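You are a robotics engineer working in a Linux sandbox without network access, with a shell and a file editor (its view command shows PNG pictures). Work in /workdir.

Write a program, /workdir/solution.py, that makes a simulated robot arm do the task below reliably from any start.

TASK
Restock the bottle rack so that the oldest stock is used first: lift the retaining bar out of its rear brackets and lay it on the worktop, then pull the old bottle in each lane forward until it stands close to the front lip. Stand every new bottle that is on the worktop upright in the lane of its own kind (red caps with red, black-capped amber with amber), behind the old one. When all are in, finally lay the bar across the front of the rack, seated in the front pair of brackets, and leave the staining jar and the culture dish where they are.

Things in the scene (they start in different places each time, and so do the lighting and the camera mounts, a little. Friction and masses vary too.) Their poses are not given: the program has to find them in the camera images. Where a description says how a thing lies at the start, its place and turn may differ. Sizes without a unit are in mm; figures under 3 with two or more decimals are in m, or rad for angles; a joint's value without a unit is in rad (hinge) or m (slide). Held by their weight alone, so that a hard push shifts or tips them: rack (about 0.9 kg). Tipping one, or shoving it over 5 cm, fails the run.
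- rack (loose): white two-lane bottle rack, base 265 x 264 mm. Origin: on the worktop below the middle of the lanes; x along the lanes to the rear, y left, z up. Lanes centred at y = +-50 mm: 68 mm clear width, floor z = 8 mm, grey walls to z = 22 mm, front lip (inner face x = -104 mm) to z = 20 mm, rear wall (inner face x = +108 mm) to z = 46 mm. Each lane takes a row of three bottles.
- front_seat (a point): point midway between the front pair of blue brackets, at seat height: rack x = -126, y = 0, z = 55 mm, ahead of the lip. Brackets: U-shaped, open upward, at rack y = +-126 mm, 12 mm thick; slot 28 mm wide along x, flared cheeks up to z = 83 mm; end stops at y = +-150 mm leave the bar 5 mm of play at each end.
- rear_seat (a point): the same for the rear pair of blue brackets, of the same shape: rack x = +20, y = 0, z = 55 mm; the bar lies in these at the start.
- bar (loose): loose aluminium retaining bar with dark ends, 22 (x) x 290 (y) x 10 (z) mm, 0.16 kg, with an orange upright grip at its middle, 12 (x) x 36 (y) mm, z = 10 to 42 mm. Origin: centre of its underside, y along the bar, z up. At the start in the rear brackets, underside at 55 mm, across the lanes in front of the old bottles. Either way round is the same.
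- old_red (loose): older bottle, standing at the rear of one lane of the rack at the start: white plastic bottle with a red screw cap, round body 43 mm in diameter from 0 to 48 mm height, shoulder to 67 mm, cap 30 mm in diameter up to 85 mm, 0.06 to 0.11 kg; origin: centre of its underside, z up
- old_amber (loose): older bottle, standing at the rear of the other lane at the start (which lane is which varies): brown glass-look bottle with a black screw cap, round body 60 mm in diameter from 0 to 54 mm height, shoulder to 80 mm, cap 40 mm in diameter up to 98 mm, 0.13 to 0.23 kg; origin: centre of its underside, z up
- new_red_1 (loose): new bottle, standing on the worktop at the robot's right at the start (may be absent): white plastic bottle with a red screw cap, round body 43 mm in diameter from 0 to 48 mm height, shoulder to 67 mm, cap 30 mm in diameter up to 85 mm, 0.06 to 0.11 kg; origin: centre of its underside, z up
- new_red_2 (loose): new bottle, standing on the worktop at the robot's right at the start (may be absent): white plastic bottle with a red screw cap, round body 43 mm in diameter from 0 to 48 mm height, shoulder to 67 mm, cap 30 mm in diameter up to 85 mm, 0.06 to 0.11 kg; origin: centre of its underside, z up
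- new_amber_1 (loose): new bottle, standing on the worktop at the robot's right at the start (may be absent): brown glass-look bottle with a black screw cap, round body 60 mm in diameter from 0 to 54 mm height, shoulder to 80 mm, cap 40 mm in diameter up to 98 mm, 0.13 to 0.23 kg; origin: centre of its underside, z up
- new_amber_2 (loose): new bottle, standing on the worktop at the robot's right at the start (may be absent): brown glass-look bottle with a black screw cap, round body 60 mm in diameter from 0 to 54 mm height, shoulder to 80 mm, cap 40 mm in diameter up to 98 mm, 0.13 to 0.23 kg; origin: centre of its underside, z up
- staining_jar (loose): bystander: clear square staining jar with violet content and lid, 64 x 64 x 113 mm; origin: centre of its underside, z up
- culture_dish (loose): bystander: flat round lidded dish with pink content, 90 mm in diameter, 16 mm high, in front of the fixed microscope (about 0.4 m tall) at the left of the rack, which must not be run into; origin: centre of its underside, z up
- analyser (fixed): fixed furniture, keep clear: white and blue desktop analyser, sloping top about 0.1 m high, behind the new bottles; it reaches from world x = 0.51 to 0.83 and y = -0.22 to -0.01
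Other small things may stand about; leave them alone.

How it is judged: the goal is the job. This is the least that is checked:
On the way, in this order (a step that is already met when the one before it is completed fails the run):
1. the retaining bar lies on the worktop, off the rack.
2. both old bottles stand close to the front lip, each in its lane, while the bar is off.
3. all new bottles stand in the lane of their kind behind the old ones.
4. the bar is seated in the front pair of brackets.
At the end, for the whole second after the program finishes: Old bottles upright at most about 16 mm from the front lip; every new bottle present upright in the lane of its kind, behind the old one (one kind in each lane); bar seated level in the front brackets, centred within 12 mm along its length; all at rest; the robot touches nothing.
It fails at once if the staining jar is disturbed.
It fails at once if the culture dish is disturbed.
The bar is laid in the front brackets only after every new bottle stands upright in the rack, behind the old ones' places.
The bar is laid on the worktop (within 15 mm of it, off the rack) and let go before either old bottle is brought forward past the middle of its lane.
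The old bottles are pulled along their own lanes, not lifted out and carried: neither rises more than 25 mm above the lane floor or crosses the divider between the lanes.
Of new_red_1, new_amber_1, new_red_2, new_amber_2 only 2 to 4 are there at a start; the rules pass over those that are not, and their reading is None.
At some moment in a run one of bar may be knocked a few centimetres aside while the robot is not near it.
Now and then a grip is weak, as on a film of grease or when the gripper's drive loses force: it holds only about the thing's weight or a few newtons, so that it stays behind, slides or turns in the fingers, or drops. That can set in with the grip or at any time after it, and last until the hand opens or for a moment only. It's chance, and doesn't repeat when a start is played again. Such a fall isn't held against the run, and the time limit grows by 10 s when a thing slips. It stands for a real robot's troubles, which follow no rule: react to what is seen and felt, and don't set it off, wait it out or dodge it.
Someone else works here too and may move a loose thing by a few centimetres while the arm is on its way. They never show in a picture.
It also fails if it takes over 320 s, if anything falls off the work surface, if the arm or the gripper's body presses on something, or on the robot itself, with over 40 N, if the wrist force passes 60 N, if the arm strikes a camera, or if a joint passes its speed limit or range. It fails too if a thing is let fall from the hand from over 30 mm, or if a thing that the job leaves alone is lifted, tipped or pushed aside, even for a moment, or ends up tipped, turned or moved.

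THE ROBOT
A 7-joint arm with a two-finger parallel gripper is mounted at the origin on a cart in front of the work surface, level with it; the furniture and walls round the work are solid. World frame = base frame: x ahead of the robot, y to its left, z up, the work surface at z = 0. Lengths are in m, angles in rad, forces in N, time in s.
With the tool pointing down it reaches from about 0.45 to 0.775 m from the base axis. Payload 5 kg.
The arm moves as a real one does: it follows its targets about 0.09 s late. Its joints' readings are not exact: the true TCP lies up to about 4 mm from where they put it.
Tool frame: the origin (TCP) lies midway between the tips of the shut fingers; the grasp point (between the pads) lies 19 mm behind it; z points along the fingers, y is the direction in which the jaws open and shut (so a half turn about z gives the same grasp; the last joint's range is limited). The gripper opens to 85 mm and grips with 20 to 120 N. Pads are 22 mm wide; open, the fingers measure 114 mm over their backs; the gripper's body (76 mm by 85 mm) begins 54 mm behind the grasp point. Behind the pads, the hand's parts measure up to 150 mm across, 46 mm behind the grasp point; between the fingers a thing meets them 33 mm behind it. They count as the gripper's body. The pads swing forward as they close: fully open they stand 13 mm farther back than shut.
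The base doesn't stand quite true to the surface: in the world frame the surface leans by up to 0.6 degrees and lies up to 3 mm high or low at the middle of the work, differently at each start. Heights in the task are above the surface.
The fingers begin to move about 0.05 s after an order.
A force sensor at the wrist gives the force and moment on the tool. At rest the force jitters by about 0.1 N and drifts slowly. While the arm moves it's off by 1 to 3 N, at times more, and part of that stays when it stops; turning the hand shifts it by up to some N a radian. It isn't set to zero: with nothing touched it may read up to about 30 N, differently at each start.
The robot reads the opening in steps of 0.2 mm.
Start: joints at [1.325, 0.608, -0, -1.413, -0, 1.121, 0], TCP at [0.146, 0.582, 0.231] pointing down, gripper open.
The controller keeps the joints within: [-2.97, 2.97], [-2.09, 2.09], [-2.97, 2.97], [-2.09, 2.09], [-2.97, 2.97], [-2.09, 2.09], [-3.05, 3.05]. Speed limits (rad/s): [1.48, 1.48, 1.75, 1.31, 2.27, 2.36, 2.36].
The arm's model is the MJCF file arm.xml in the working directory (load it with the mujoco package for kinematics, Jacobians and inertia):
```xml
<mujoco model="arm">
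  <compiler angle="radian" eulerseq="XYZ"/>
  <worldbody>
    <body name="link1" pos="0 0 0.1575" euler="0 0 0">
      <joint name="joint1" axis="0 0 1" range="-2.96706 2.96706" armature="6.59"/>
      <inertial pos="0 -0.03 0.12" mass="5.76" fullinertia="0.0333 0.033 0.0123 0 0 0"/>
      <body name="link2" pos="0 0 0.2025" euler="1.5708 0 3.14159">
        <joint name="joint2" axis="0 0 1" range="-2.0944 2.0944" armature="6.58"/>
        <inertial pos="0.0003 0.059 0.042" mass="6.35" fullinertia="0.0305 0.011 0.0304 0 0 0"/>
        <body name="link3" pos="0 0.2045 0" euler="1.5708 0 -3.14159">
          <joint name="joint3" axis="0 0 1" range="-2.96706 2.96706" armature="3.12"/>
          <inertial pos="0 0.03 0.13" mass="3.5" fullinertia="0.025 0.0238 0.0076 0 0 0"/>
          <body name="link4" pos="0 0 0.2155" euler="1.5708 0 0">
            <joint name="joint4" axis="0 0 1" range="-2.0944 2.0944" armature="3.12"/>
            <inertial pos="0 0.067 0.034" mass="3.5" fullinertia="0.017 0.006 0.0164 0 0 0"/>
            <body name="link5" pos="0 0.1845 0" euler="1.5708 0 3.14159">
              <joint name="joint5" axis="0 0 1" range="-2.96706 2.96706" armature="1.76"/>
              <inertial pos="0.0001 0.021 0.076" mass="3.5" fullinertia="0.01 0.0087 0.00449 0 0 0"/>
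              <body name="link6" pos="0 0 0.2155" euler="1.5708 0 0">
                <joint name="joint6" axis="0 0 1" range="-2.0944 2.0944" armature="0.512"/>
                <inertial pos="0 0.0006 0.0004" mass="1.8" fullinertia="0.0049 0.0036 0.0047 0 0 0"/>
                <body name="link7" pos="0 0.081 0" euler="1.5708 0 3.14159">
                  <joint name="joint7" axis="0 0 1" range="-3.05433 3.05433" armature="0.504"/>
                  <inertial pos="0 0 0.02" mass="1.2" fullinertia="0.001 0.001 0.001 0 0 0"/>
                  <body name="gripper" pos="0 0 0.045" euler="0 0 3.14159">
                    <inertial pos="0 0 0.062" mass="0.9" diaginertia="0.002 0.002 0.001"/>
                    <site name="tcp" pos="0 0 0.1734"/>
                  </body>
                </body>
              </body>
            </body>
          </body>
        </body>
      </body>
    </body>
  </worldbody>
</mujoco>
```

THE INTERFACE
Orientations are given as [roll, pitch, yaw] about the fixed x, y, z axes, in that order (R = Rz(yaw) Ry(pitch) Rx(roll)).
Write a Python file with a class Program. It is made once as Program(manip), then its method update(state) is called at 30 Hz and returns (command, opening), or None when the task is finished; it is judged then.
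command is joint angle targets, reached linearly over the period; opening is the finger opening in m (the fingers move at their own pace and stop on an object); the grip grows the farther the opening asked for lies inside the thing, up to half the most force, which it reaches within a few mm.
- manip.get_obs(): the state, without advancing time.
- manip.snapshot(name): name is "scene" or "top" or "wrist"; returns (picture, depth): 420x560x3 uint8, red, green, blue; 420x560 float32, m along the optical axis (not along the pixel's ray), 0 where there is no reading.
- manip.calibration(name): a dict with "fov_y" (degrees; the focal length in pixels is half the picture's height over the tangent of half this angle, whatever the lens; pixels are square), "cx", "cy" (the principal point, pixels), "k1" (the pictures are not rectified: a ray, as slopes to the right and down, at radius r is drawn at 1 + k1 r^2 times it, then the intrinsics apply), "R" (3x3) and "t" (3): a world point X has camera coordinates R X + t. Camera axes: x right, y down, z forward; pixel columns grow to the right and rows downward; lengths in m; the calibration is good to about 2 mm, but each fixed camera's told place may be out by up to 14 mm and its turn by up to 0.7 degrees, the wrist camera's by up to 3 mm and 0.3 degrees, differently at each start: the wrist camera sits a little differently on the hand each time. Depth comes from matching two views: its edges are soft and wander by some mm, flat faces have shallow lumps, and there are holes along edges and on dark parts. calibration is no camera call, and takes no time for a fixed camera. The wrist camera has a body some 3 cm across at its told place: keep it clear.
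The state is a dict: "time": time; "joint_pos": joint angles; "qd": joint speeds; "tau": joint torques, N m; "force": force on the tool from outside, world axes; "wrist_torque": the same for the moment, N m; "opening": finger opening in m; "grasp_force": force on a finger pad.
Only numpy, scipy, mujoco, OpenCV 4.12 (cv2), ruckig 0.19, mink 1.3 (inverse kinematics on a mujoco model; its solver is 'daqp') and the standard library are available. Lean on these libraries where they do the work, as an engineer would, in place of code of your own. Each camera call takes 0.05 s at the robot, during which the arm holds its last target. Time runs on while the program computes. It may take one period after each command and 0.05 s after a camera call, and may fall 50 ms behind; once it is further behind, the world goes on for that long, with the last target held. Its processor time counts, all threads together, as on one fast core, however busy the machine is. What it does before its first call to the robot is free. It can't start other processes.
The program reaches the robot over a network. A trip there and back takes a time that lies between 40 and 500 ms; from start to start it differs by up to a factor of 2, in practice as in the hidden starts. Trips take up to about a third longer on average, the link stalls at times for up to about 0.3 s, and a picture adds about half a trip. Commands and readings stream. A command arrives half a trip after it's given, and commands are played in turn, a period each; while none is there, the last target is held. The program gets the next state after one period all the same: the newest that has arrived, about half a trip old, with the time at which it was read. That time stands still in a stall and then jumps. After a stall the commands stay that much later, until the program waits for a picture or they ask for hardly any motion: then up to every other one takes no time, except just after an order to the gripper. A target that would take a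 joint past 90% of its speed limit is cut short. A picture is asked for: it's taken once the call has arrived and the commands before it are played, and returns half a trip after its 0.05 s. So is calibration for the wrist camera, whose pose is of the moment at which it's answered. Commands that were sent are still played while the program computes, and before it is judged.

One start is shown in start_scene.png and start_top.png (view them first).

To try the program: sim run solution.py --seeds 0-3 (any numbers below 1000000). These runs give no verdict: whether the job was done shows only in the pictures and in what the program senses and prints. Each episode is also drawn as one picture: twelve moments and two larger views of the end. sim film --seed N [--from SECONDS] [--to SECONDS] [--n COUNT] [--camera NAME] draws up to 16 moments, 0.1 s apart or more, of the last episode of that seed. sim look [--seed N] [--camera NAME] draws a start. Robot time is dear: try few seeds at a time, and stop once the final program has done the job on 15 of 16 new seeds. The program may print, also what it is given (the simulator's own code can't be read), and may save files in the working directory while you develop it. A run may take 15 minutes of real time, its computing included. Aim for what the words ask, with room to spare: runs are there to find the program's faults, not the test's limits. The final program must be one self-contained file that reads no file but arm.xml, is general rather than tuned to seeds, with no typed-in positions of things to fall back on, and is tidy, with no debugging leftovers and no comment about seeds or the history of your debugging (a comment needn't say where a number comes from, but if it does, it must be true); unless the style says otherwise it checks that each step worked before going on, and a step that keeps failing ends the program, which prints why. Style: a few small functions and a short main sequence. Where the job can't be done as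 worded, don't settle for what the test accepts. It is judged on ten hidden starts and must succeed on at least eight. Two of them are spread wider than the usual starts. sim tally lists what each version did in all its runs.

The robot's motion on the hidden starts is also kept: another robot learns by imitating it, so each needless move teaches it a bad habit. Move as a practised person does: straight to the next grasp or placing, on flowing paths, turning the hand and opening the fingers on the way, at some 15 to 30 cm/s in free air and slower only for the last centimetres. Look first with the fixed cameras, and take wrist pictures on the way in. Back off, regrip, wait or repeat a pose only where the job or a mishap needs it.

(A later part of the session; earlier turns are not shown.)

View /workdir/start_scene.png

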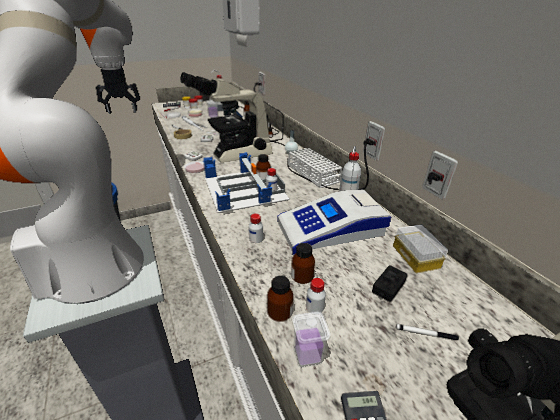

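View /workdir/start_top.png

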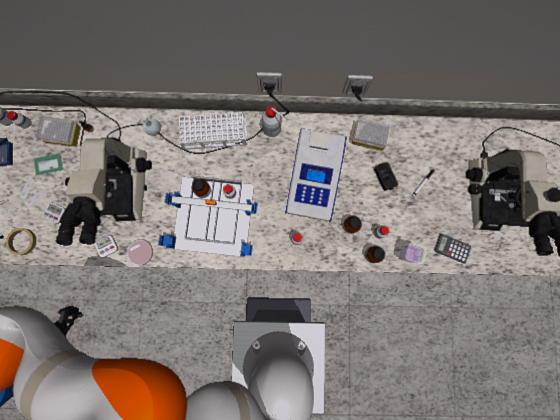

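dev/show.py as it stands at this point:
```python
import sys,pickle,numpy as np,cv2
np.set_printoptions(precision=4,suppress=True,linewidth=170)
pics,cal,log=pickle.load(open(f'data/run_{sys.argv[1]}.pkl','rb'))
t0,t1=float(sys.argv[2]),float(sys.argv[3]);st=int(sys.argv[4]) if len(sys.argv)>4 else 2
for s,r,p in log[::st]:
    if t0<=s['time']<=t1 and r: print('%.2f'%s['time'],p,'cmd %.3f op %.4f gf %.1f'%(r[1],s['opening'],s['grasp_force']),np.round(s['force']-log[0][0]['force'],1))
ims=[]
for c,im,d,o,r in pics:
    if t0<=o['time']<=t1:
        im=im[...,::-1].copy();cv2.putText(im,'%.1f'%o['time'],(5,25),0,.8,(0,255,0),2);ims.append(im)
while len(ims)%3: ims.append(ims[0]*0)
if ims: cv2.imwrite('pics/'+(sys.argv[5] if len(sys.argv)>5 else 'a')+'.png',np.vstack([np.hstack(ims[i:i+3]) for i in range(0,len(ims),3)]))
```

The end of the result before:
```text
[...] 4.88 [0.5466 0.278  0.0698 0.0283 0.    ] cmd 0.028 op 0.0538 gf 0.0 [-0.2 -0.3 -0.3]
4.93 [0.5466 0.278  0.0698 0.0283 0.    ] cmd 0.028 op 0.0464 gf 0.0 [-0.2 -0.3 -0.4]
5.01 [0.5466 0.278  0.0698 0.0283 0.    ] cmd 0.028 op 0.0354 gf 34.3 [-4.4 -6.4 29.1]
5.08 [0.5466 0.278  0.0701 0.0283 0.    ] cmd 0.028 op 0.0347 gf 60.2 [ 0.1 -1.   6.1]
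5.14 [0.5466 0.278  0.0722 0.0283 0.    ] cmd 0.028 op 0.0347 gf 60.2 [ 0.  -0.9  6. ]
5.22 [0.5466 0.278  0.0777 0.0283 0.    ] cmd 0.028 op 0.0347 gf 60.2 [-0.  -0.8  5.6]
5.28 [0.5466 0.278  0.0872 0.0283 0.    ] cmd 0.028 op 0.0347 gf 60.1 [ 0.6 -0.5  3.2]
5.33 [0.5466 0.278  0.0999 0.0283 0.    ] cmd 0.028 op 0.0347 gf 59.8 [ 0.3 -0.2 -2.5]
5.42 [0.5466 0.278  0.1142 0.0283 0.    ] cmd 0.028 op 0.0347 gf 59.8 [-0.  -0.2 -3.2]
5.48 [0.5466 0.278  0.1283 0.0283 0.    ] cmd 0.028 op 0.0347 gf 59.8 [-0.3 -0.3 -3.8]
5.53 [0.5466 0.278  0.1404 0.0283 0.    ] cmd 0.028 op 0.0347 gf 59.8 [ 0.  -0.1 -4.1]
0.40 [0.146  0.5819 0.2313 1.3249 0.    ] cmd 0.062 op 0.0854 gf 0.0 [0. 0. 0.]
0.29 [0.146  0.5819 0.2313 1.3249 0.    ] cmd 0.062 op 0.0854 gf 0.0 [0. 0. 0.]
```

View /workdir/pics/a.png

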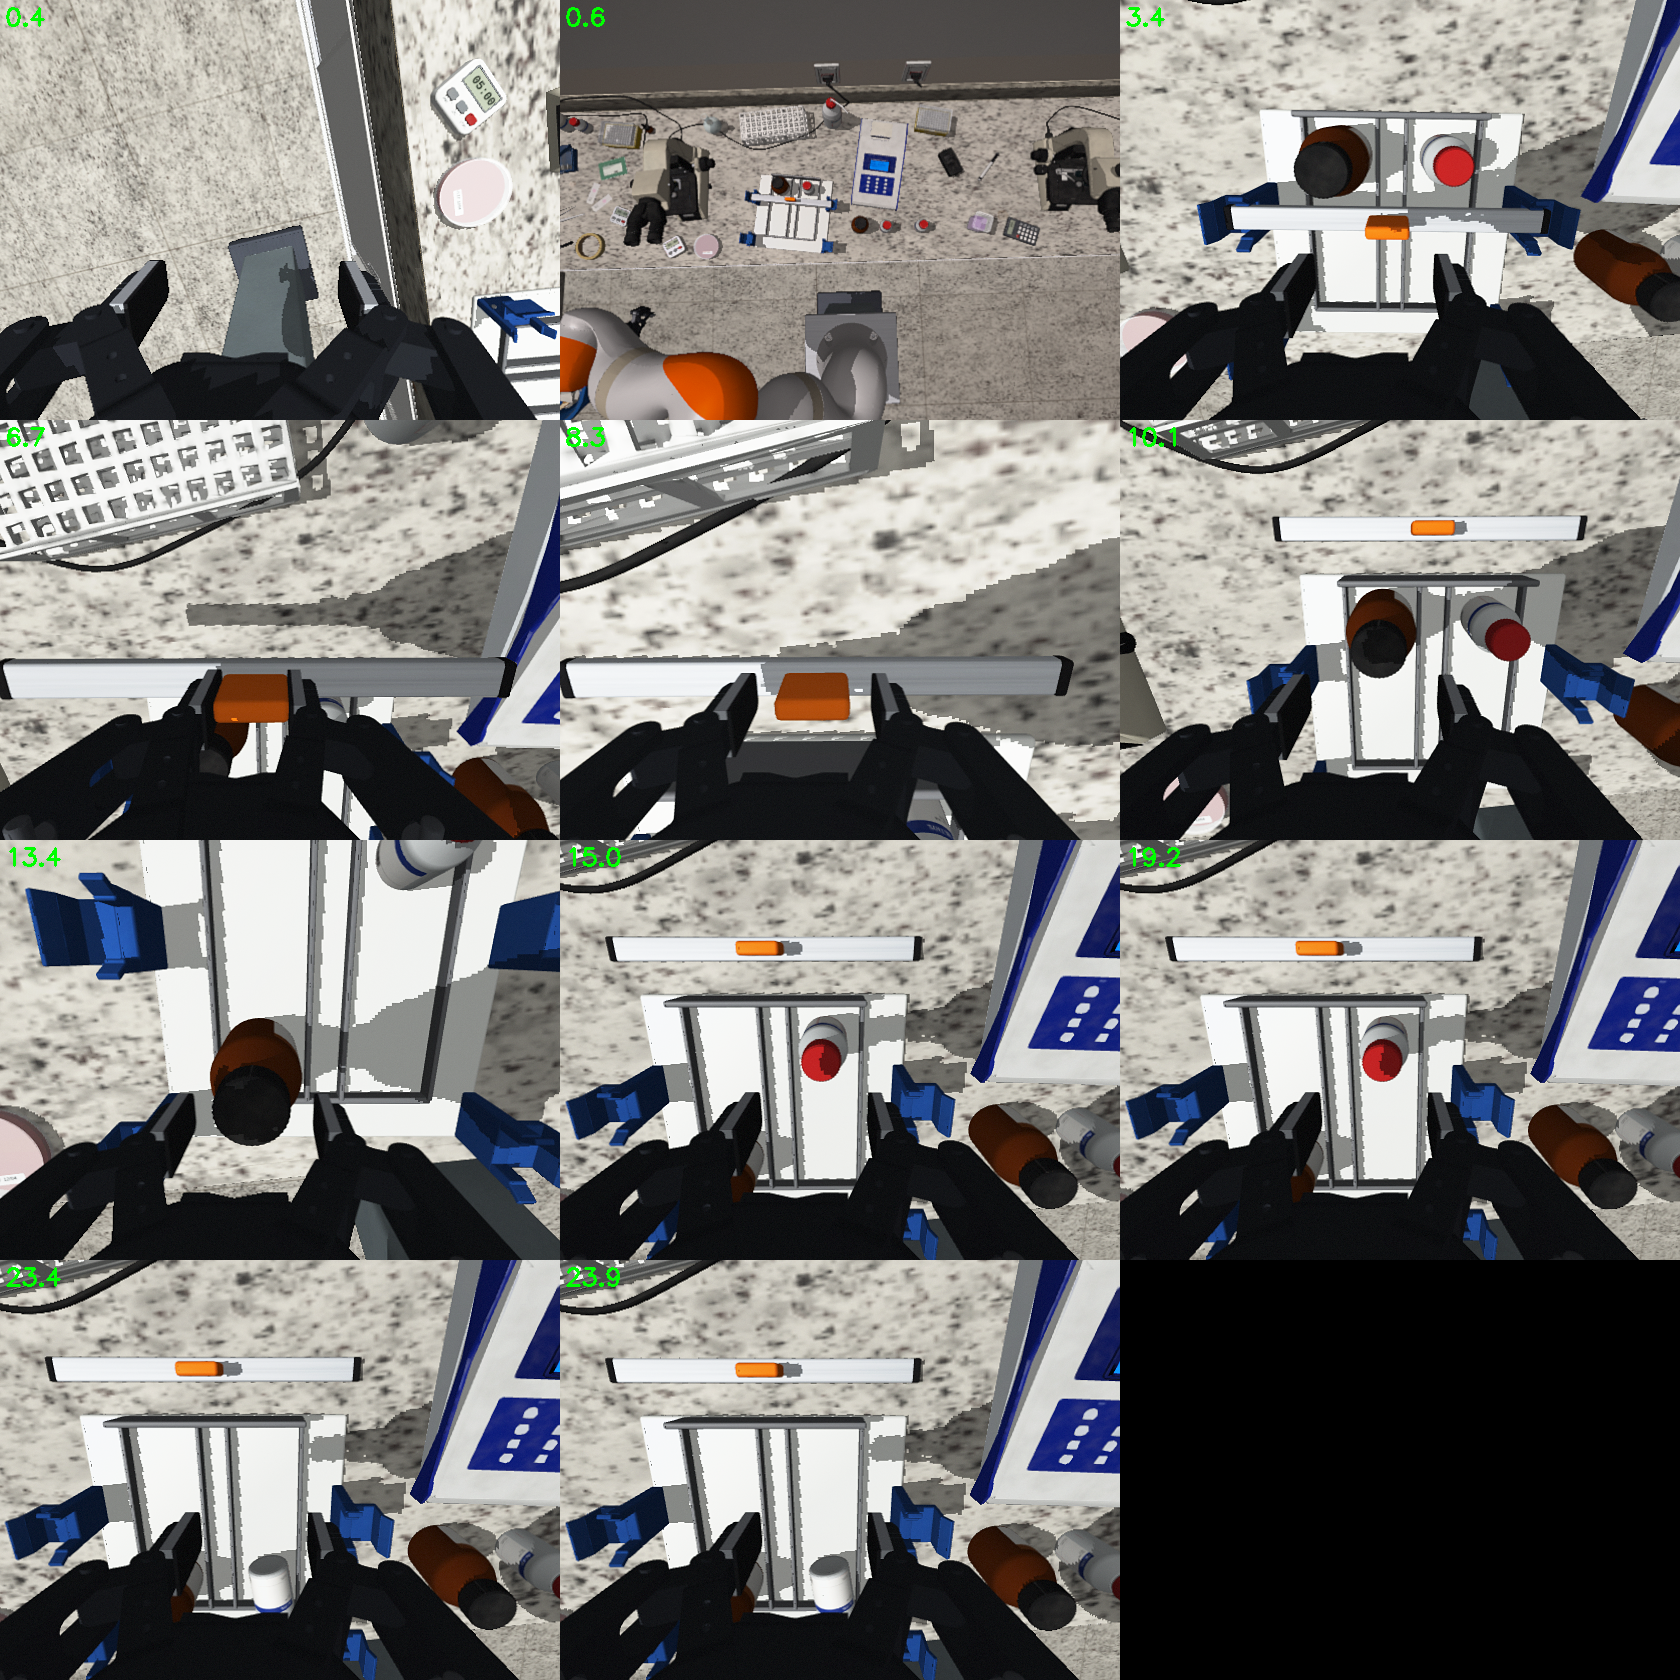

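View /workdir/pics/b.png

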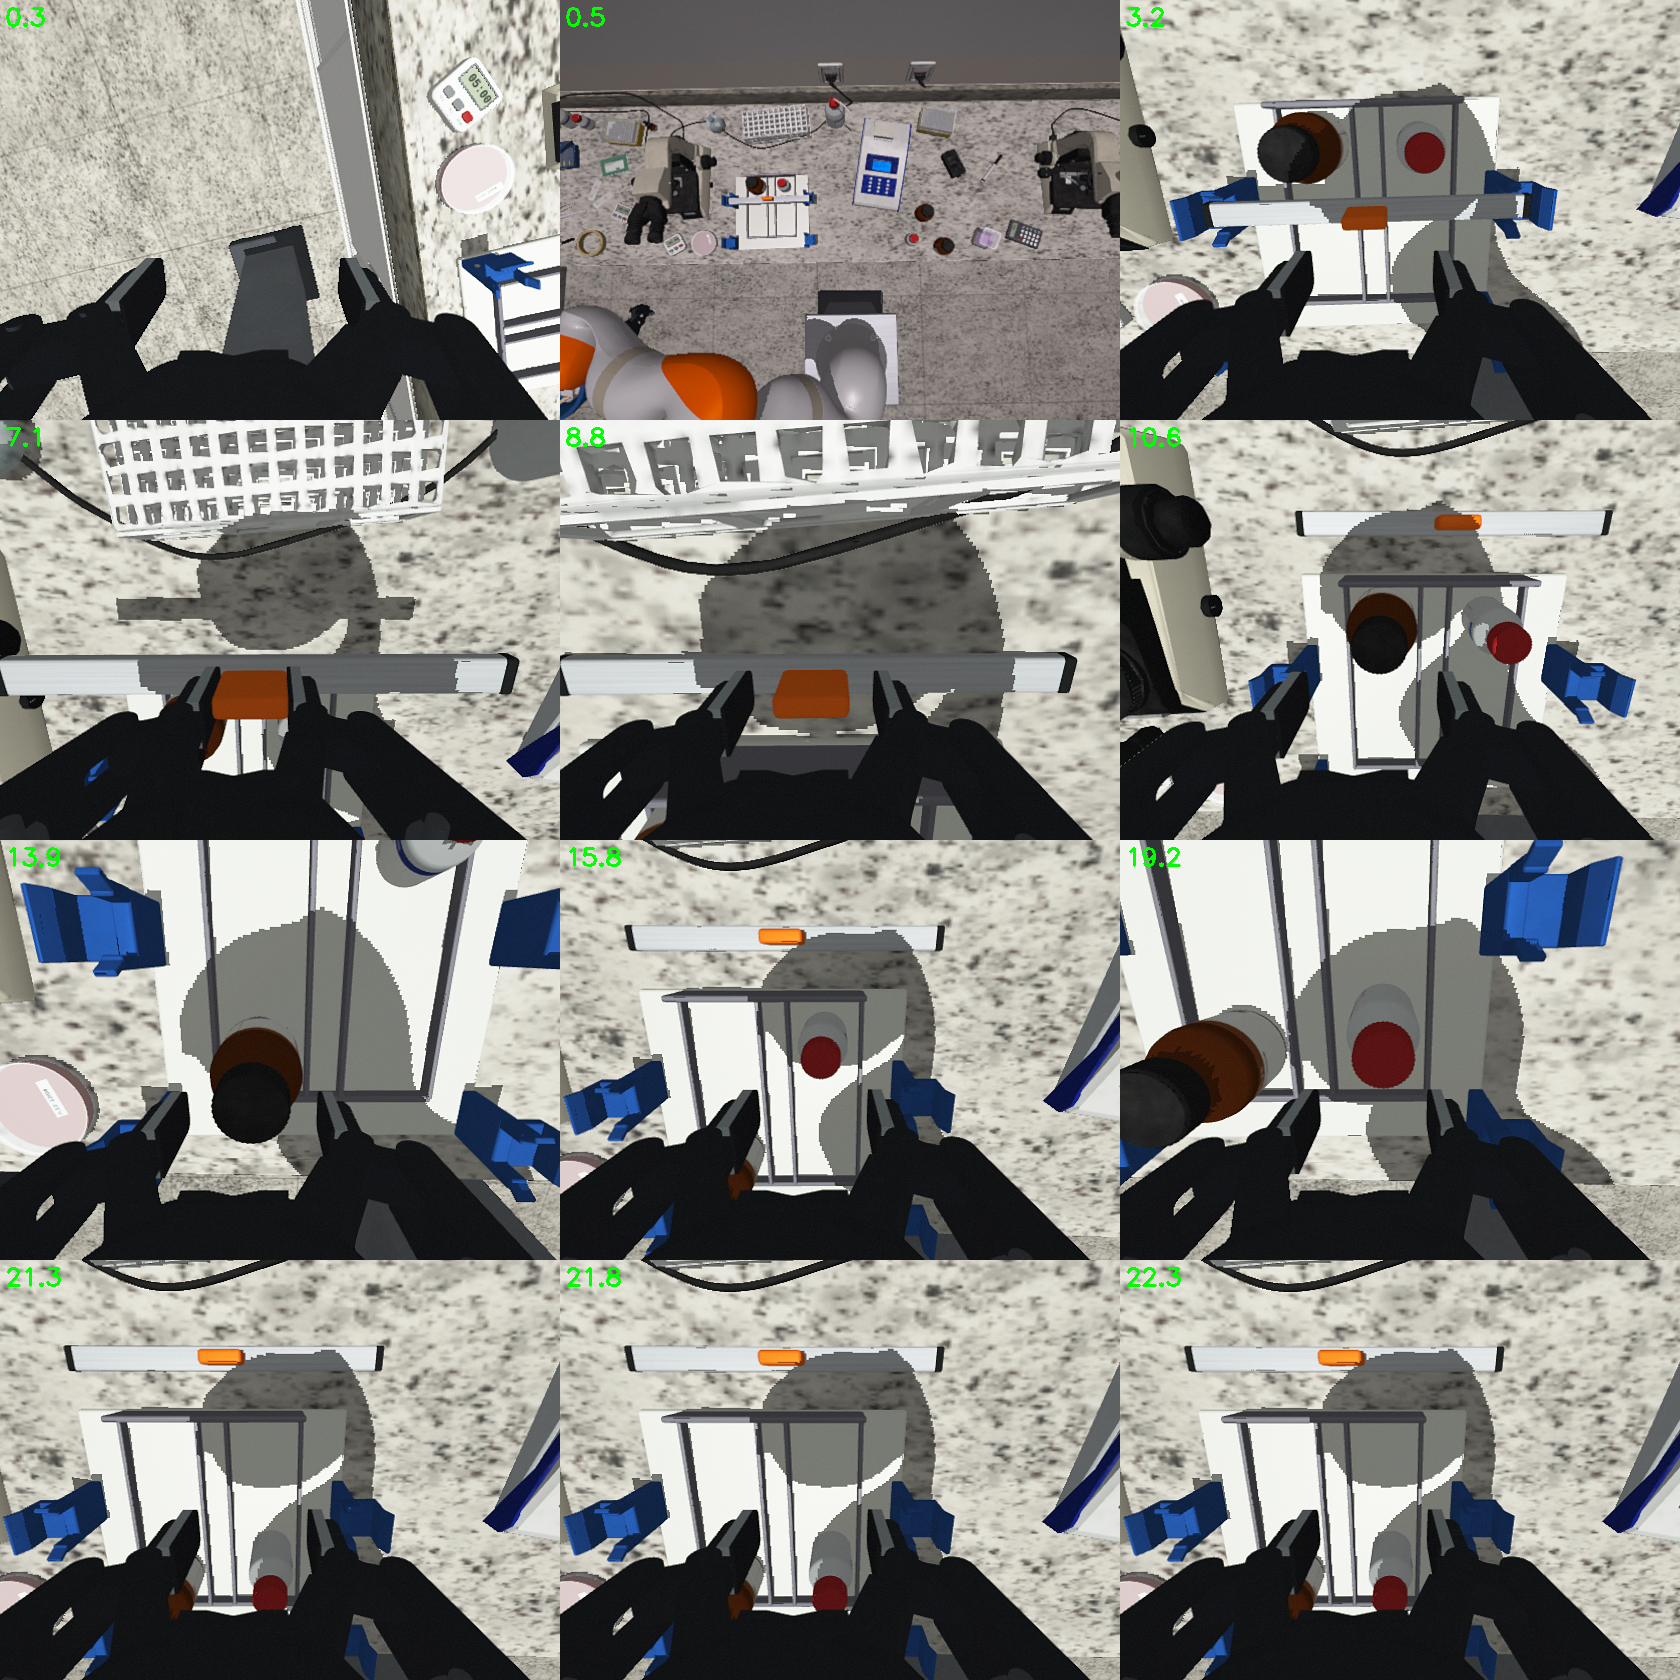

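```bash
cd /workdir; python dev/show.py 25013 19.8 22.5 1 | cut -c1-110; echo; python dev/show.py 6217 16.9 19.2 1; python dev/show.py 6217 11.9 13.9 2; sim film --seed 2 --from 20.2 --to 22.2 --n 12 --camera wrist
```

```text
19.81 [ 0.5911  0.1374  0.088  -0.1192  0.    ] cmd 0.056 op 0.0560 gf 0.0 [-0.5 -0.4 -0.3]
19.84 [ 0.5911  0.1374  0.0867 -0.1192  0.    ] cmd 0.056 op 0.0560 gf 0.0 [-1.2 -1.7 -0.9]
19.88 [ 0.5911  0.1374  0.0854 -0.1192  0.    ] cmd 0.056 op 0.0560 gf 0.0 [-2.4  0.5 -1.2]
19.93 [ 0.5911  0.1374  0.0841 -0.1192  0.    ] cmd 0.056 op 0.0560 gf 0.0 [-2.   0.  -2.3]
19.95 [ 0.5911  0.1374  0.0828 -0.1192  0.    ] cmd 0.056 op 0.0560 gf 0.0 [-0.1  0.1 -2.5]
19.99 [ 0.5911  0.1374  0.0814 -0.1192  0.    ] cmd 0.056 op 0.0560 gf 0.0 [-1.  -1.2 -1.1]
20.02 [ 0.5911  0.1374  0.0803 -0.1192  0.    ] cmd 0.056 op 0.0560 gf 0.0 [-0.9 -0.4  0. ]
20.06 [ 0.5911  0.1374  0.0795 -0.1192  0.    ] cmd 0.056 op 0.0560 gf 0.0 [-1.  -0.2  0.1]
20.09 [ 0.5911  0.1374  0.0792 -0.1192  0.    ] cmd 0.056 op 0.0560 gf 0.0 [-0.9  0.   0. ]
20.12 [ 0.5911  0.1374  0.0791 -0.1192  0.    ] cmd 0.056 op 0.0560 gf 0.0 [-0.7 -0.4 -0.1]
20.16 [ 0.5911  0.1374  0.0791 -0.1192  0.    ] cmd 0.056 op 0.0560 gf 0.0 [-0.6 -0.2  0.2]
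20.18 [ 0.5911  0.1374  0.0791 -0.1192  0.    ] cmd 0.022 op 0.0560 gf 0.0 [-0.3 -0.2 -0.2]
20.23 [ 0.5911  0.1374  0.0791 -0.1192  0.    ] cmd 0.022 op 0.0560 gf 0.0 [-0.2  0.1 -0.9]
20.26 [ 0.5911  0.1374  0.0791 -0.1192  0.    ] cmd 0.022 op 0.0560 gf 0.0 [-0.5 -0.  -0.7]
20.27 [ 0.5911  0.1374  0.0791 -0.1192  0.    ] cmd 0.022 op 0.0560 gf 0.0 [-0.6  0.3 -1. ]
20.30 [ 0.5911  0.1374  0.0791 -0.1192  0.    ] cmd 0.022 op 0.0560 gf 0.0 [-0.7 -0.5 -0.6]
20.35 [ 0.5911  0.1374  0.0791 -0.1192  0.    ] cmd 0.022 op 0.0560 gf 0.0 [-0.7 -0.6 -0.4]
20.38 [ 0.5911  0.1374  0.0791 -0.1192  0.    ] cmd 0.022 op 0.0546 gf 0.0 [-0.8 -0.4 -0.3]
20.42 [ 0.5911  0.1374  0.0791 -0.1192  0.    ] cmd 0.022 op 0.0501 gf 0.0 [-0.8 -0.4 -0.2]
20.45 [ 0.5911  0.1374  0.0791 -0.1192  0.    ] cmd 0.022 op 0.0453 gf 0.0 [-0.8 -0.4 -0.2]
20.48 [ 0.5911  0.1374  0.0791 -0.1192  0.    ] cmd 0.022 op 0.0403 gf 0.0 [-0.7 -0.3 -0.1]
20.51 [ 0.5911  0.1374  0.0791 -0.1192  0.    ] cmd 0.022 op 0.0365 gf 0.0 [-0.8 -0.3 -0.2]
20.55 [ 0.5911  0.1374  0.0791 -0.1192  0.    ] cmd 0.022 op 0.0302 gf 0.0 [-0.8 -0.4 -0.2]
20.58 [ 0.5911  0.1374  0.0791 -0.1192  0.    ] cmd 0.022 op 0.0277 gf 58.5 [-2.2 -1.7 11.4]
20.62 [ 0.5911  0.1374  0.0794 -0.1192  0.    ] cmd 0.022 op 0.0277 gf 58.6 [-2.4 -1.3  9. ]
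20.66 [ 0.5911  0.1374  0.08   -0.1192  0.    ] cmd 0.022 op 0.0277 gf 58.5 [-2.1 -1.3  8.9]
20.69 [ 0.5911  0.1374  0.0808 -0.1192  0.    ] cmd 0.022 op 0.0277 gf 58.5 [-2.1 -1.3  8.9]
20.72 [ 0.5909  0.1374  0.0815 -0.1192  0.    ] cmd 0.022 op 0.0277 gf 58.5 [-2.1 -1.3  8.9]
20.76 [ 0.5904  0.1375  0.082  -0.1192  0.    ] cmd 0.022 op 0.0277 gf 58.5 [-2.1 -1.3  8.8]
20.79 [ 0.5892  0.1376  0.0821 -0.1192  0.    ] cmd 0.022 op 0.0277 gf 58.5 [-1.9 -1.1  7.4]
20.82 [ 0.5873  0.1378  0.0821 -0.1192  0.    ] cmd 0.022 op 0.0275 gf 58.9 [-1.6 -1.1  2.3]
20.85 [ 0.5844  0.1382  0.0822 -0.1192  0.    ] cmd 0.022 op 0.0275 gf 59.1 [-0.9 -0.5 -1.7]
20.88 [ 0.5806  0.1386  0.0823 -0.1192  0.    ] cmd 0.022 op 0.0275 gf 59.1 [-0.9 -0.6 -1.3]
20.91 [ 0.5763  0.1392  0.0823 -0.1192  0.    ] cmd 0.022 op 0.0275 gf 59.1 [-0.9 -0.5 -1. ]
20.94 [ 0.5715  0.1397  0.0824 -0.1192  0.    ] cmd 0.022 op 0.0275 gf 59.1 [-0.5 -0.7 -0.8]
20.99 [ 0.5665  0.1403  0.0825 -0.1192  0.    ] cmd 0.022 op 0.0275 gf 59.1 [ 0.4 -0.5 -0.8]
21.02 [ 0.5616  0.1409  0.0825 -0.1192  0.    ] cmd 0.022 op 0.0275 gf 59.1 [1.2 0.7 0.1]
21.06 [ 0.5566  0.1415  0.0826 -0.1192  0.    ] cmd 0.022 op 0.0275 gf 59.1 [ 1.   0.2 -0.4]
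21.08 [ 0.5516  0.1421  0.0827 -0.1192  0.    ] cmd 0.022 op 0.0275 gf 59.1 [ 1.5  0.  -0.5]
21.12 [ 0.5467  0.1427  0.0828 -0.1192  0.    ] cmd 0.022 op 0.0275 gf 59.1 [ 0.5 -0.7 -0.8]
21.15 [ 0.5417  0.1433  0.0828 -0.1192  0.    ] cmd 0.022 op 0.0275 gf 59.1 [-0.9 -1.  -0.8]
21.18 [ 0.5368  0.1439  0.0829 -0.1192  0.    ] cmd 0.022 op 0.0275 gf 59.1 [-1.2 -0.3 -0.7]
21.22 [ 0.5318  0.1445  0.083  -0.1192  0.    ] cmd 0.022 op 0.0275 gf 59.1 [-2.2  1.4 -0.8]
21.26 [ 0.5268  0.1451  0.0831 -0.1192  0.    ] cmd 0.022 op 0.0275 gf 59.1 [-1.8  1.6 -1.3]
21.29 [ 0.5219  0.1457  0.0832 -0.1192  0.    ] cmd 0.022 op 0.0275 gf 59.1 [-0.4  0.8 -0.4]
21.32 [ 0.5169  0.1463  0.0832 -0.1192  0.    ] cmd 0.022 op 0.0275 gf 59.1 [-0.8  0.9 -0.2]
21.36 [ 0.5119  0.1469  0.0833 -0.1192  0.    ] cmd 0.022 op 0.0275 gf 59.1 [-1.4  0.5 -0.3]
21.39 [ 0.507   0.1475  0.0834 -0.1192  0.    ] cmd 0.022 op 0.0275 gf 59.1 [-0.4 -0.1 -1.5]
21.42 [ 0.502   0.148   0.0835 -0.1192  0.    ] cmd 0.022 op 0.0275 gf 59.1 [-0.7  0.  -1. ]
21.46 [ 0.497   0.1486  0.0835 -0.1192  0.    ] cmd 0.022 op 0.0275 gf 59.1 [-1.1 -1.  -1.1]
21.48 [ 0.4921  0.1492  0.0836 -0.1192  0.    ] cmd 0.022 op 0.0285 gf 30.7 [-0.8 -0.3 -0.9]
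21.52 [ 0.4871  0.1498  0.0837 -0.1192  0.    ] cmd 0.022 op 0.0294 gf 10.8 [ 0.4 -0.  -1.2]
21.56 [ 0.4822  0.1504  0.0838 -0.1192  0.    ] cmd 0.022 op 0.0294 gf 8.7 [-0.7 -0.4 -1.1]
21.59 [ 0.4822  0.1504  0.0838 -0.1192  0.    ] cmd 0.022 op 0.0274 gf 57.5 [ 3.1 -2.9 26.5]
21.62 [ 0.4822  0.1504  0.0841 -0.1192  0.    ] cmd 0.022 op 0.0272 gf 57.3 [ 4.1 -1.9 27.5]
21.66 [ 0.4822  0.1504  0.0848 -0.1192  0.    ] cmd 0.022 op 0.0272 gf 57.7 [ 3.6 -1.8 29.4]
21.68 [ 0.4822  0.1504  0.0861 -0.1192  0.    ] cmd 0.022 op 0.0272 gf 57.9 [ 2.2 -1.6 26.3]
21.72 [ 0.4822  0.1504  0.0884 -0.1192  0.    ] cmd 0.022 op 0.0272 gf 58.0 [ 1.3 -2.1 18.7]
21.76 [ 0.4822  0.1504  0.0916 -0.1192  0.    ] cmd 0.022 op 0.0272 gf 58.4 [-0.5 -1.5 14.1]
21.79 [ 0.4822  0.1504  0.0959 -0.1192  0.    ] cmd 0.022 op 0.0272 gf 58.3 [-1.1 -1.1 12. ]
21.82 [ 0.4822  0.1504  0.101  -0.1192  0.    ] cmd 0.022 op 0.0272 gf 58.3 [ 0.9 -1.4 10.6]
21.86 [ 0.4822  0.1504  0.1068 -0.1192  0.    ] cmd 0.022 op 0.0270 gf 58.7 [ 1.  -1.1  4.6]
21.88 [ 0.4822  0.1504  0.113  -0.1192  0.    ] cmd 0.022 op 0.0270 gf 59.1 [-1.2 -1.5 -1.7]
21.93 [ 0.4822  0.1504  0.1195 -0.1192  0.    ] cmd 0.022 op 0.0270 gf 59.1 [-0.6 -0.5 -2.4]
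21.96 [ 0.4822  0.1504  0.1259 -0.1192  0.    ] cmd 0.022 op 0.0270 gf 59.1 [-1.  -1.4 -2.8]
21.99 [ 0.4822  0.1504  0.1321 -0.1192  0.    ] cmd 0.022 op 0.0270 gf 59.1 [ 0.1 -1.3 -3.3]
22.02 [ 0.4822  0.1504  0.1379 -0.1192  0.    ] cmd 0.022 op 0.0270 gf 59.1 [ 0.4 -1.7 -2.1]
22.06 [ 0.4822  0.1504  0.143  -0.1192  0.    ] cmd 0.022 op 0.0270 gf 59.1 [ 0.8 -1.1 -1.5]
22.07 [ 0.4822  0.1504  0.1472 -0.1192  0.    ] cmd 0.022 op 0.0270 gf 59.1 [ 0.4 -1.2 -0.6]
22.12 [ 0.4822  0.1504  0.1505 -0.1192  0.    ] cmd 0.022 op 0.0270 gf 59.1 [-0.7 -1.  -0.4]
22.16 [ 0.4822  0.1504  0.1527 -0.1192  0.    ] cmd 0.022 op 0.0270 gf 59.1 [-1.3 -1.   0.5]
22.19 [ 0.4822  0.1504  0.154  -0.1192  0.    ] cmd 0.022 op 0.0270 gf 59.1 [-0.6 -0.5  0.4]
22.22 [ 0.4822  0.1504  0.1547 -0.1192  0.    ] cmd 0.022 op 0.0270 gf 59.1 [-0.  -0.8  0.2]
22.26 [ 0.4822  0.1504  0.155  -0.1192  0.    ] cmd 0.022 op 0.0270 gf 59.1 [-0.7 -2.   0.3]
22.29 [ 0.4822  0.1504  0.155  -0.1192  0.    ] cmd 0.022 op 0.0270 gf 59.1 [-1.1 -1.   0.8]
22.32 [ 0.4822  0.1504  0.155  -0.1192  0.    ] cmd 0.056 op 0.0270 gf 59.1 [-0.5 -0.4  1. ]
22.36 [ 0.4824  0.1504  0.155  -0.1192  0.    ] cmd 0.056 op 0.0270 gf 59.1 [-0.1 -0.1  1.1]
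22.38 [ 0.4831  0.1503  0.155  -0.1192  0.    ] cmd 0.056 op 0.0270 gf 59.1 [ 0.2 -1.1  1.8]
22.43 [ 0.4845  0.1501  0.155  -0.1192  0.    ] cmd 0.056 op 0.0270 gf 59.1 [-0.8 -1.   0.6]
22.46 [ 0.4867  0.1499  0.155  -0.1192  0.    ] cmd 0.056 op 0.0270 gf 59.1 [-0.9 -0.9  0.1]
22.49 [ 0.49    0.1495  0.155  -0.1192  0.    ] cmd 0.056 op 0.0270 gf 59.1 [-1.  -0.5 -0.5]

16.91 [0.6002 0.2303 0.0783 0.0294 0.    ] cmd 0.022 op 0.0560 gf 0.0 [-0.3  0.4 -0.7]
16.94 [0.6002 0.2303 0.0783 0.0294 0.    ] cmd 0.022 op 0.0560 gf 0.0 [-0.4  0.6 -0.7]
16.98 [0.6002 0.2303 0.0783 0.0294 0.    ] cmd 0.022 op 0.0560 gf 0.0 [-0.  -0.1 -0.7]
17.00 [0.6002 0.2303 0.0783 0.0294 0.    ] cmd 0.022 op 0.0560 gf 0.0 [ 0.  -0.4 -0.6]
17.05 [0.6002 0.2303 0.0783 0.0294 0.    ] cmd 0.022 op 0.0546 gf 0.0 [ 0.1 -0.2 -0.3]
17.07 [0.6002 0.2303 0.0783 0.0294 0.    ] cmd 0.022 op 0.0514 gf 0.0 [ 0.1 -0.3 -0.4]
17.12 [0.6002 0.2303 0.0783 0.0294 0.    ] cmd 0.022 op 0.0453 gf 0.0 [ 0.2 -0.4 -0.4]
17.15 [0.6002 0.2303 0.0783 0.0294 0.    ] cmd 0.022 op 0.0403 gf 0.0 [ 0.2 -0.4 -0.3]
17.18 [0.6002 0.2303 0.0783 0.0294 0.    ] cmd 0.022 op 0.0352 gf 0.0 [ 0.2 -0.3 -0.4]
17.22 [0.6002 0.2303 0.0783 0.0294 0.    ] cmd 0.022 op 0.0302 gf 0.2 [ 0.3  0.3 -0. ]
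17.25 [0.6002 0.2303 0.0784 0.0294 0.    ] cmd 0.022 op 0.0275 gf 58.8 [-0.5 -0.5  8.5]
17.28 [0.6002 0.2303 0.0786 0.0294 0.    ] cmd 0.022 op 0.0275 gf 58.7 [-0.7 -0.6  6.3]
17.31 [0.6002 0.2303 0.0792 0.0294 0.    ] cmd 0.022 op 0.0275 gf 58.6 [-0.6 -0.3  6.7]
17.35 [0.6002 0.2303 0.08   0.0294 0.    ] cmd 0.022 op 0.0275 gf 58.6 [-0.7 -0.3  6.7]
17.38 [0.6001 0.2303 0.0807 0.0294 0.    ] cmd 0.022 op 0.0275 gf 58.6 [-0.7 -0.4  6.7]
17.42 [0.5995 0.2303 0.0812 0.0294 0.    ] cmd 0.022 op 0.0274 gf 58.8 [-0.4 -0.2  3.2]
17.45 [0.5984 0.2302 0.0813 0.0294 0.    ] cmd 0.022 op 0.0274 gf 57.5 [ 0.  -0.1  2.7]
17.48 [0.5964 0.2302 0.0813 0.0294 0.    ] cmd 0.022 op 0.0282 gf 32.1 [ 0.1 -0.3 -1. ]
17.52 [0.5935 0.2301 0.0814 0.0294 0.    ] cmd 0.022 op 0.0291 gf 9.9 [ 0.1 -0.2 -1.5]
17.54 [0.5897 0.23   0.0814 0.0294 0.    ] cmd 0.022 op 0.0294 gf 5.6 [-0.2 -0.4 -1.2]
17.57 [0.5853 0.2298 0.0814 0.0294 0.    ] cmd 0.022 op 0.0294 gf 4.4 [-0.1 -0.1 -1. ]
17.62 [0.5805 0.2297 0.0815 0.0294 0.    ] cmd 0.022 op 0.0294 gf 3.7 [ 0.5 -0.  -0.3]
17.64 [0.5755 0.2296 0.0815 0.0294 0.    ] cmd 0.022 op 0.0294 gf 3.6 [ 1.  -0.5 -0.2]
17.68 [0.5705 0.2294 0.0816 0.0294 0.    ] cmd 0.022 op 0.0294 gf 3.4 [ 2.1 -0.6  0.3]
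17.72 [0.5655 0.2293 0.0816 0.0294 0.    ] cmd 0.022 op 0.0294 gf 3.3 [ 2.6 -0.3  0.9]
17.75 [0.5605 0.2291 0.0816 0.0294 0.    ] cmd 0.022 op 0.0294 gf 3.4 [ 2.7 -1.   0.2]
17.78 [0.5555 0.229  0.0817 0.0294 0.    ] cmd 0.022 op 0.0294 gf 3.5 [ 2.1  0.5 -0.1]
17.79 [0.5505 0.2288 0.0817 0.0294 0.    ] cmd 0.022 op 0.0294 gf 3.5 [2.2 0.3 0.5]
17.85 [0.5455 0.2287 0.0818 0.0294 0.    ] cmd 0.022 op 0.0294 gf 3.7 [-0.7  1.5  0.2]
17.88 [0.5405 0.2285 0.0818 0.0294 0.    ] cmd 0.022 op 0.0294 gf 3.7 [-0.5  0.5 -0.5]
17.92 [0.5355 0.2284 0.0818 0.0294 0.    ] cmd 0.022 op 0.0294 gf 3.7 [ 0.1 -0.1 -1. ]
17.94 [0.5305 0.2282 0.0819 0.0294 0.    ] cmd 0.022 op 0.0294 gf 3.5 [-0.  -0.2 -0.7]
17.98 [0.5255 0.2281 0.0819 0.0294 0.    ] cmd 0.022 op 0.0294 gf 3.3 [ 0.7 -0.3 -0.7]
18.01 [0.5205 0.2279 0.082  0.0294 0.    ] cmd 0.022 op 0.0270 gf 59.7 [ 1.1 -1.5  0.2]
18.03 [0.5155 0.2278 0.082  0.0294 0.    ] cmd 0.022 op 0.0269 gf 59.0 [ 0.5 -1.5  1. ]
18.07 [0.5105 0.2276 0.082  0.0294 0.    ] cmd 0.022 op 0.0269 gf 59.0 [-0.3  0.2 -0.6]
18.09 [0.5055 0.2275 0.0821 0.0294 0.    ] cmd 0.022 op 0.0269 gf 59.0 [-1.2 -0.2  0.1]
18.12 [0.5005 0.2273 0.0821 0.0294 0.    ] cmd 0.022 op 0.0269 gf 59.0 [-0.4 -1.5 -0.7]
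18.18 [0.4955 0.2272 0.0822 0.0294 0.    ] cmd 0.022 op 0.0269 gf 59.1 [ 1.5 -1.7 -1.1]
18.20 [0.4905 0.2271 0.0822 0.0294 0.    ] cmd 0.022 op 0.0269 gf 59.1 [ 0.8 -1.8 -1.3]
18.23 [0.4855 0.2269 0.0823 0.0294 0.    ] cmd 0.022 op 0.0269 gf 59.1 [ 1.3 -0.8 -0.8]
18.27 [0.4805 0.2268 0.0823 0.0294 0.    ] cmd 0.022 op 0.0269 gf 59.1 [ 0.4  0.5 -1.1]
18.31 [0.4756 0.2266 0.0823 0.0294 0.    ] cmd 0.022 op 0.0269 gf 59.1 [0.6 1.  0.3]
18.34 [0.4706 0.2265 0.0824 0.0294 0.    ] cmd 0.022 op 0.0269 gf 59.1 [0.6 1.1 0.1]
18.37 [0.4658 0.2263 0.0824 0.0294 0.    ] cmd 0.022 op 0.0269 gf 59.1 [-0.7  0.2 -0.9]
18.42 [0.4615 0.2262 0.0824 0.0294 0.    ] cmd 0.022 op 0.0269 gf 59.1 [-1.2  0.1 -0.8]
18.45 [0.4579 0.2261 0.0824 0.0294 0.    ] cmd 0.022 op 0.0269 gf 59.1 [ 0.   0.5 -0.6]
18.48 [0.4551 0.226  0.0822 0.0294 0.    ] cmd 0.022 op 0.0269 gf 59.1 [-0.5  0.4 -0.8]
18.52 [0.4533 0.2259 0.0816 0.0294 0.    ] cmd 0.022 op 0.0269 gf 59.1 [ 1.9 -1.   0.3]
18.54 [0.4522 0.2259 0.0808 0.0294 0.    ] cmd 0.022 op 0.0269 gf 59.1 [ 1.1  0.3 -0.7]
18.57 [0.4518 0.2259 0.0801 0.0294 0.    ] cmd 0.022 op 0.0269 gf 59.1 [ 0.6 -0.1 -1.3]
18.62 [0.4516 0.2259 0.0797 0.0294 0.    ] cmd 0.022 op 0.0269 gf 59.1 [ 0.4 -0.  -1.3]
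18.64 [0.4516 0.2259 0.0795 0.0294 0.    ] cmd 0.022 op 0.0269 gf 59.1 [-0.9 -0.2 -0.7]
18.67 [0.4516 0.2259 0.0795 0.0294 0.    ] cmd 0.022 op 0.0269 gf 59.1 [-2.2  0.3 -0.5]
18.72 [0.4516 0.2259 0.0795 0.0294 0.    ] cmd 0.056 op 0.0269 gf 59.1 [-1.8 -0.4 -1.4]
18.75 [0.4516 0.2259 0.0795 0.0294 0.    ] cmd 0.056 op 0.0269 gf 59.1 [-1.9 -0.2 -1.4]
18.77 [0.4516 0.2259 0.0795 0.0294 0.    ] cmd 0.056 op 0.0269 gf 59.1 [-1.8 -0.2 -0.8]
18.80 [0.4516 0.2259 0.0795 0.0294 0.    ] cmd 0.056 op 0.0269 gf 59.1 [-1.  -0.4 -1.2]
18.85 [0.4516 0.2259 0.0795 0.0294 0.    ] cmd 0.056 op 0.0269 gf 60.8 [-3.1 -1.1 13.9]
18.88 [0.4516 0.2259 0.0795 0.0294 0.    ] cmd 0.056 op 0.0269 gf 61.2 [-3.5 -0.8 17.7]
18.92 [0.4516 0.2259 0.0795 0.0294 0.    ] cmd 0.056 op 0.0275 gf 42.8 [-0.1 -0.1 10.6]
18.94 [0.4516 0.2259 0.0795 0.0294 0.    ] cmd 0.056 op 0.0304 gf 0.0 [ 0.4 -0.2 -0. ]
18.98 [0.4516 0.2259 0.0796 0.0294 0.    ] cmd 0.066 op 0.0365 gf 0.0 [-0.  -0.4 -0.1]
11.96 [0.5998 0.3296 0.0916 0.0303 0.    ] cmd 0.032 op 0.0416 gf 0.0 [-0.1 -0.5 -0.6]
12.03 [0.5998 0.3296 0.0919 0.0303 0.    ] cmd 0.032 op 0.0373 gf 58.9 [-1.5 -1.2  8.4]
12.08 [0.5998 0.3296 0.0933 0.0303 0.    ] cmd 0.032 op 0.0373 gf 58.8 [-1.9 -1.4  9.7]
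12.16 [0.5991 0.3296 0.0945 0.0303 0.    ] cmd 0.032 op 0.0373 gf 58.8 [-1.9 -1.4  9.6]
12.22 [0.596  0.3296 0.0946 0.0303 0.    ] cmd 0.032 op 0.0373 gf 58.9 [-1.7 -1.2  7.9]
12.28 [0.5893 0.3294 0.0947 0.0303 0.    ] cmd 0.032 op 0.0371 gf 59.7 [-0.1 -0.1 -2.1]
12.36 [0.5801 0.3292 0.0948 0.0303 0.    ] cmd 0.032 op 0.0371 gf 59.7 [ 0.5 -0.6 -2.6]
12.43 [0.5701 0.329  0.0949 0.0303 0.    ] cmd 0.032 op 0.0371 gf 59.7 [ 1.3 -0.6 -2.4]
12.47 [0.5601 0.3288 0.0949 0.0303 0.    ] cmd 0.032 op 0.0371 gf 59.7 [ 1.3 -0.6 -2.6]
12.55 [0.5501 0.3285 0.095  0.0303 0.    ] cmd 0.032 op 0.0371 gf 59.7 [ 1.5 -1.  -2.1]
12.61 [0.5401 0.3283 0.0951 0.0303 0.    ] cmd 0.032 op 0.0371 gf 59.7 [ 0.8 -0.8 -2.7]
12.69 [0.5301 0.3281 0.0952 0.0303 0.    ] cmd 0.032 op 0.0371 gf 59.7 [ 0.3  0.4 -1.7]
12.76 [0.5201 0.3279 0.0953 0.0303 0.    ] cmd 0.032 op 0.0371 gf 59.7 [ 0.4 -1.1 -3. ]
12.82 [0.5101 0.3277 0.0954 0.0303 0.    ] cmd 0.032 op 0.0371 gf 59.7 [-0.2 -0.8 -3.1]
12.88 [0.5001 0.3274 0.0955 0.0303 0.    ] cmd 0.032 op 0.0371 gf 59.7 [ 1.  -0.4 -2.8]
12.96 [0.4901 0.3272 0.0955 0.0303 0.    ] cmd 0.032 op 0.0371 gf 59.7 [ 1.4 -0.3 -2.3]
12.99 [0.4801 0.327  0.0956 0.0303 0.    ] cmd 0.032 op 0.0371 gf 59.7 [ 0.7 -0.  -2. ]
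13.07 [0.4704 0.3268 0.0957 0.0303 0.    ] cmd 0.032 op 0.0371 gf 59.7 [ 0.3 -0.9 -2.1]
13.16 [0.4625 0.3266 0.0957 0.0303 0.    ] cmd 0.032 op 0.0371 gf 59.7 [ 0.3 -0.3 -2.9]
13.20 [0.458  0.3265 0.095  0.0303 0.    ] cmd 0.032 op 0.0371 gf 59.7 [-0.5 -0.1 -2.7]
13.28 [0.4565 0.3265 0.0935 0.0303 0.    ] cmd 0.032 op 0.0371 gf 59.7 [-0.3 -2.5 -2.6]
13.36 [0.4564 0.3265 0.0928 0.0303 0.    ] cmd 0.032 op 0.0371 gf 59.7 [-0.7 -0.9 -0.9]
13.42 [0.4564 0.3265 0.0928 0.0303 0.    ] cmd 0.066 op 0.0371 gf 59.7 [-2.2 -1.1 -1.2]
13.49 [0.4564 0.3265 0.0928 0.0303 0.    ] cmd 0.066 op 0.0371 gf 59.7 [-0.3  0.  -2.3]
13.56 [0.4564 0.3265 0.0928 0.0303 0.    ] cmd 0.066 op 0.0371 gf 59.7 [-0.9 -0.6 -3.7]
13.62 [0.4564 0.3265 0.0928 0.0303 0.    ] cmd 0.066 op 0.0397 gf 0.9 [-0.3 -1.  -2.1]
picture: /workdir/pics/part_0_2.png
```

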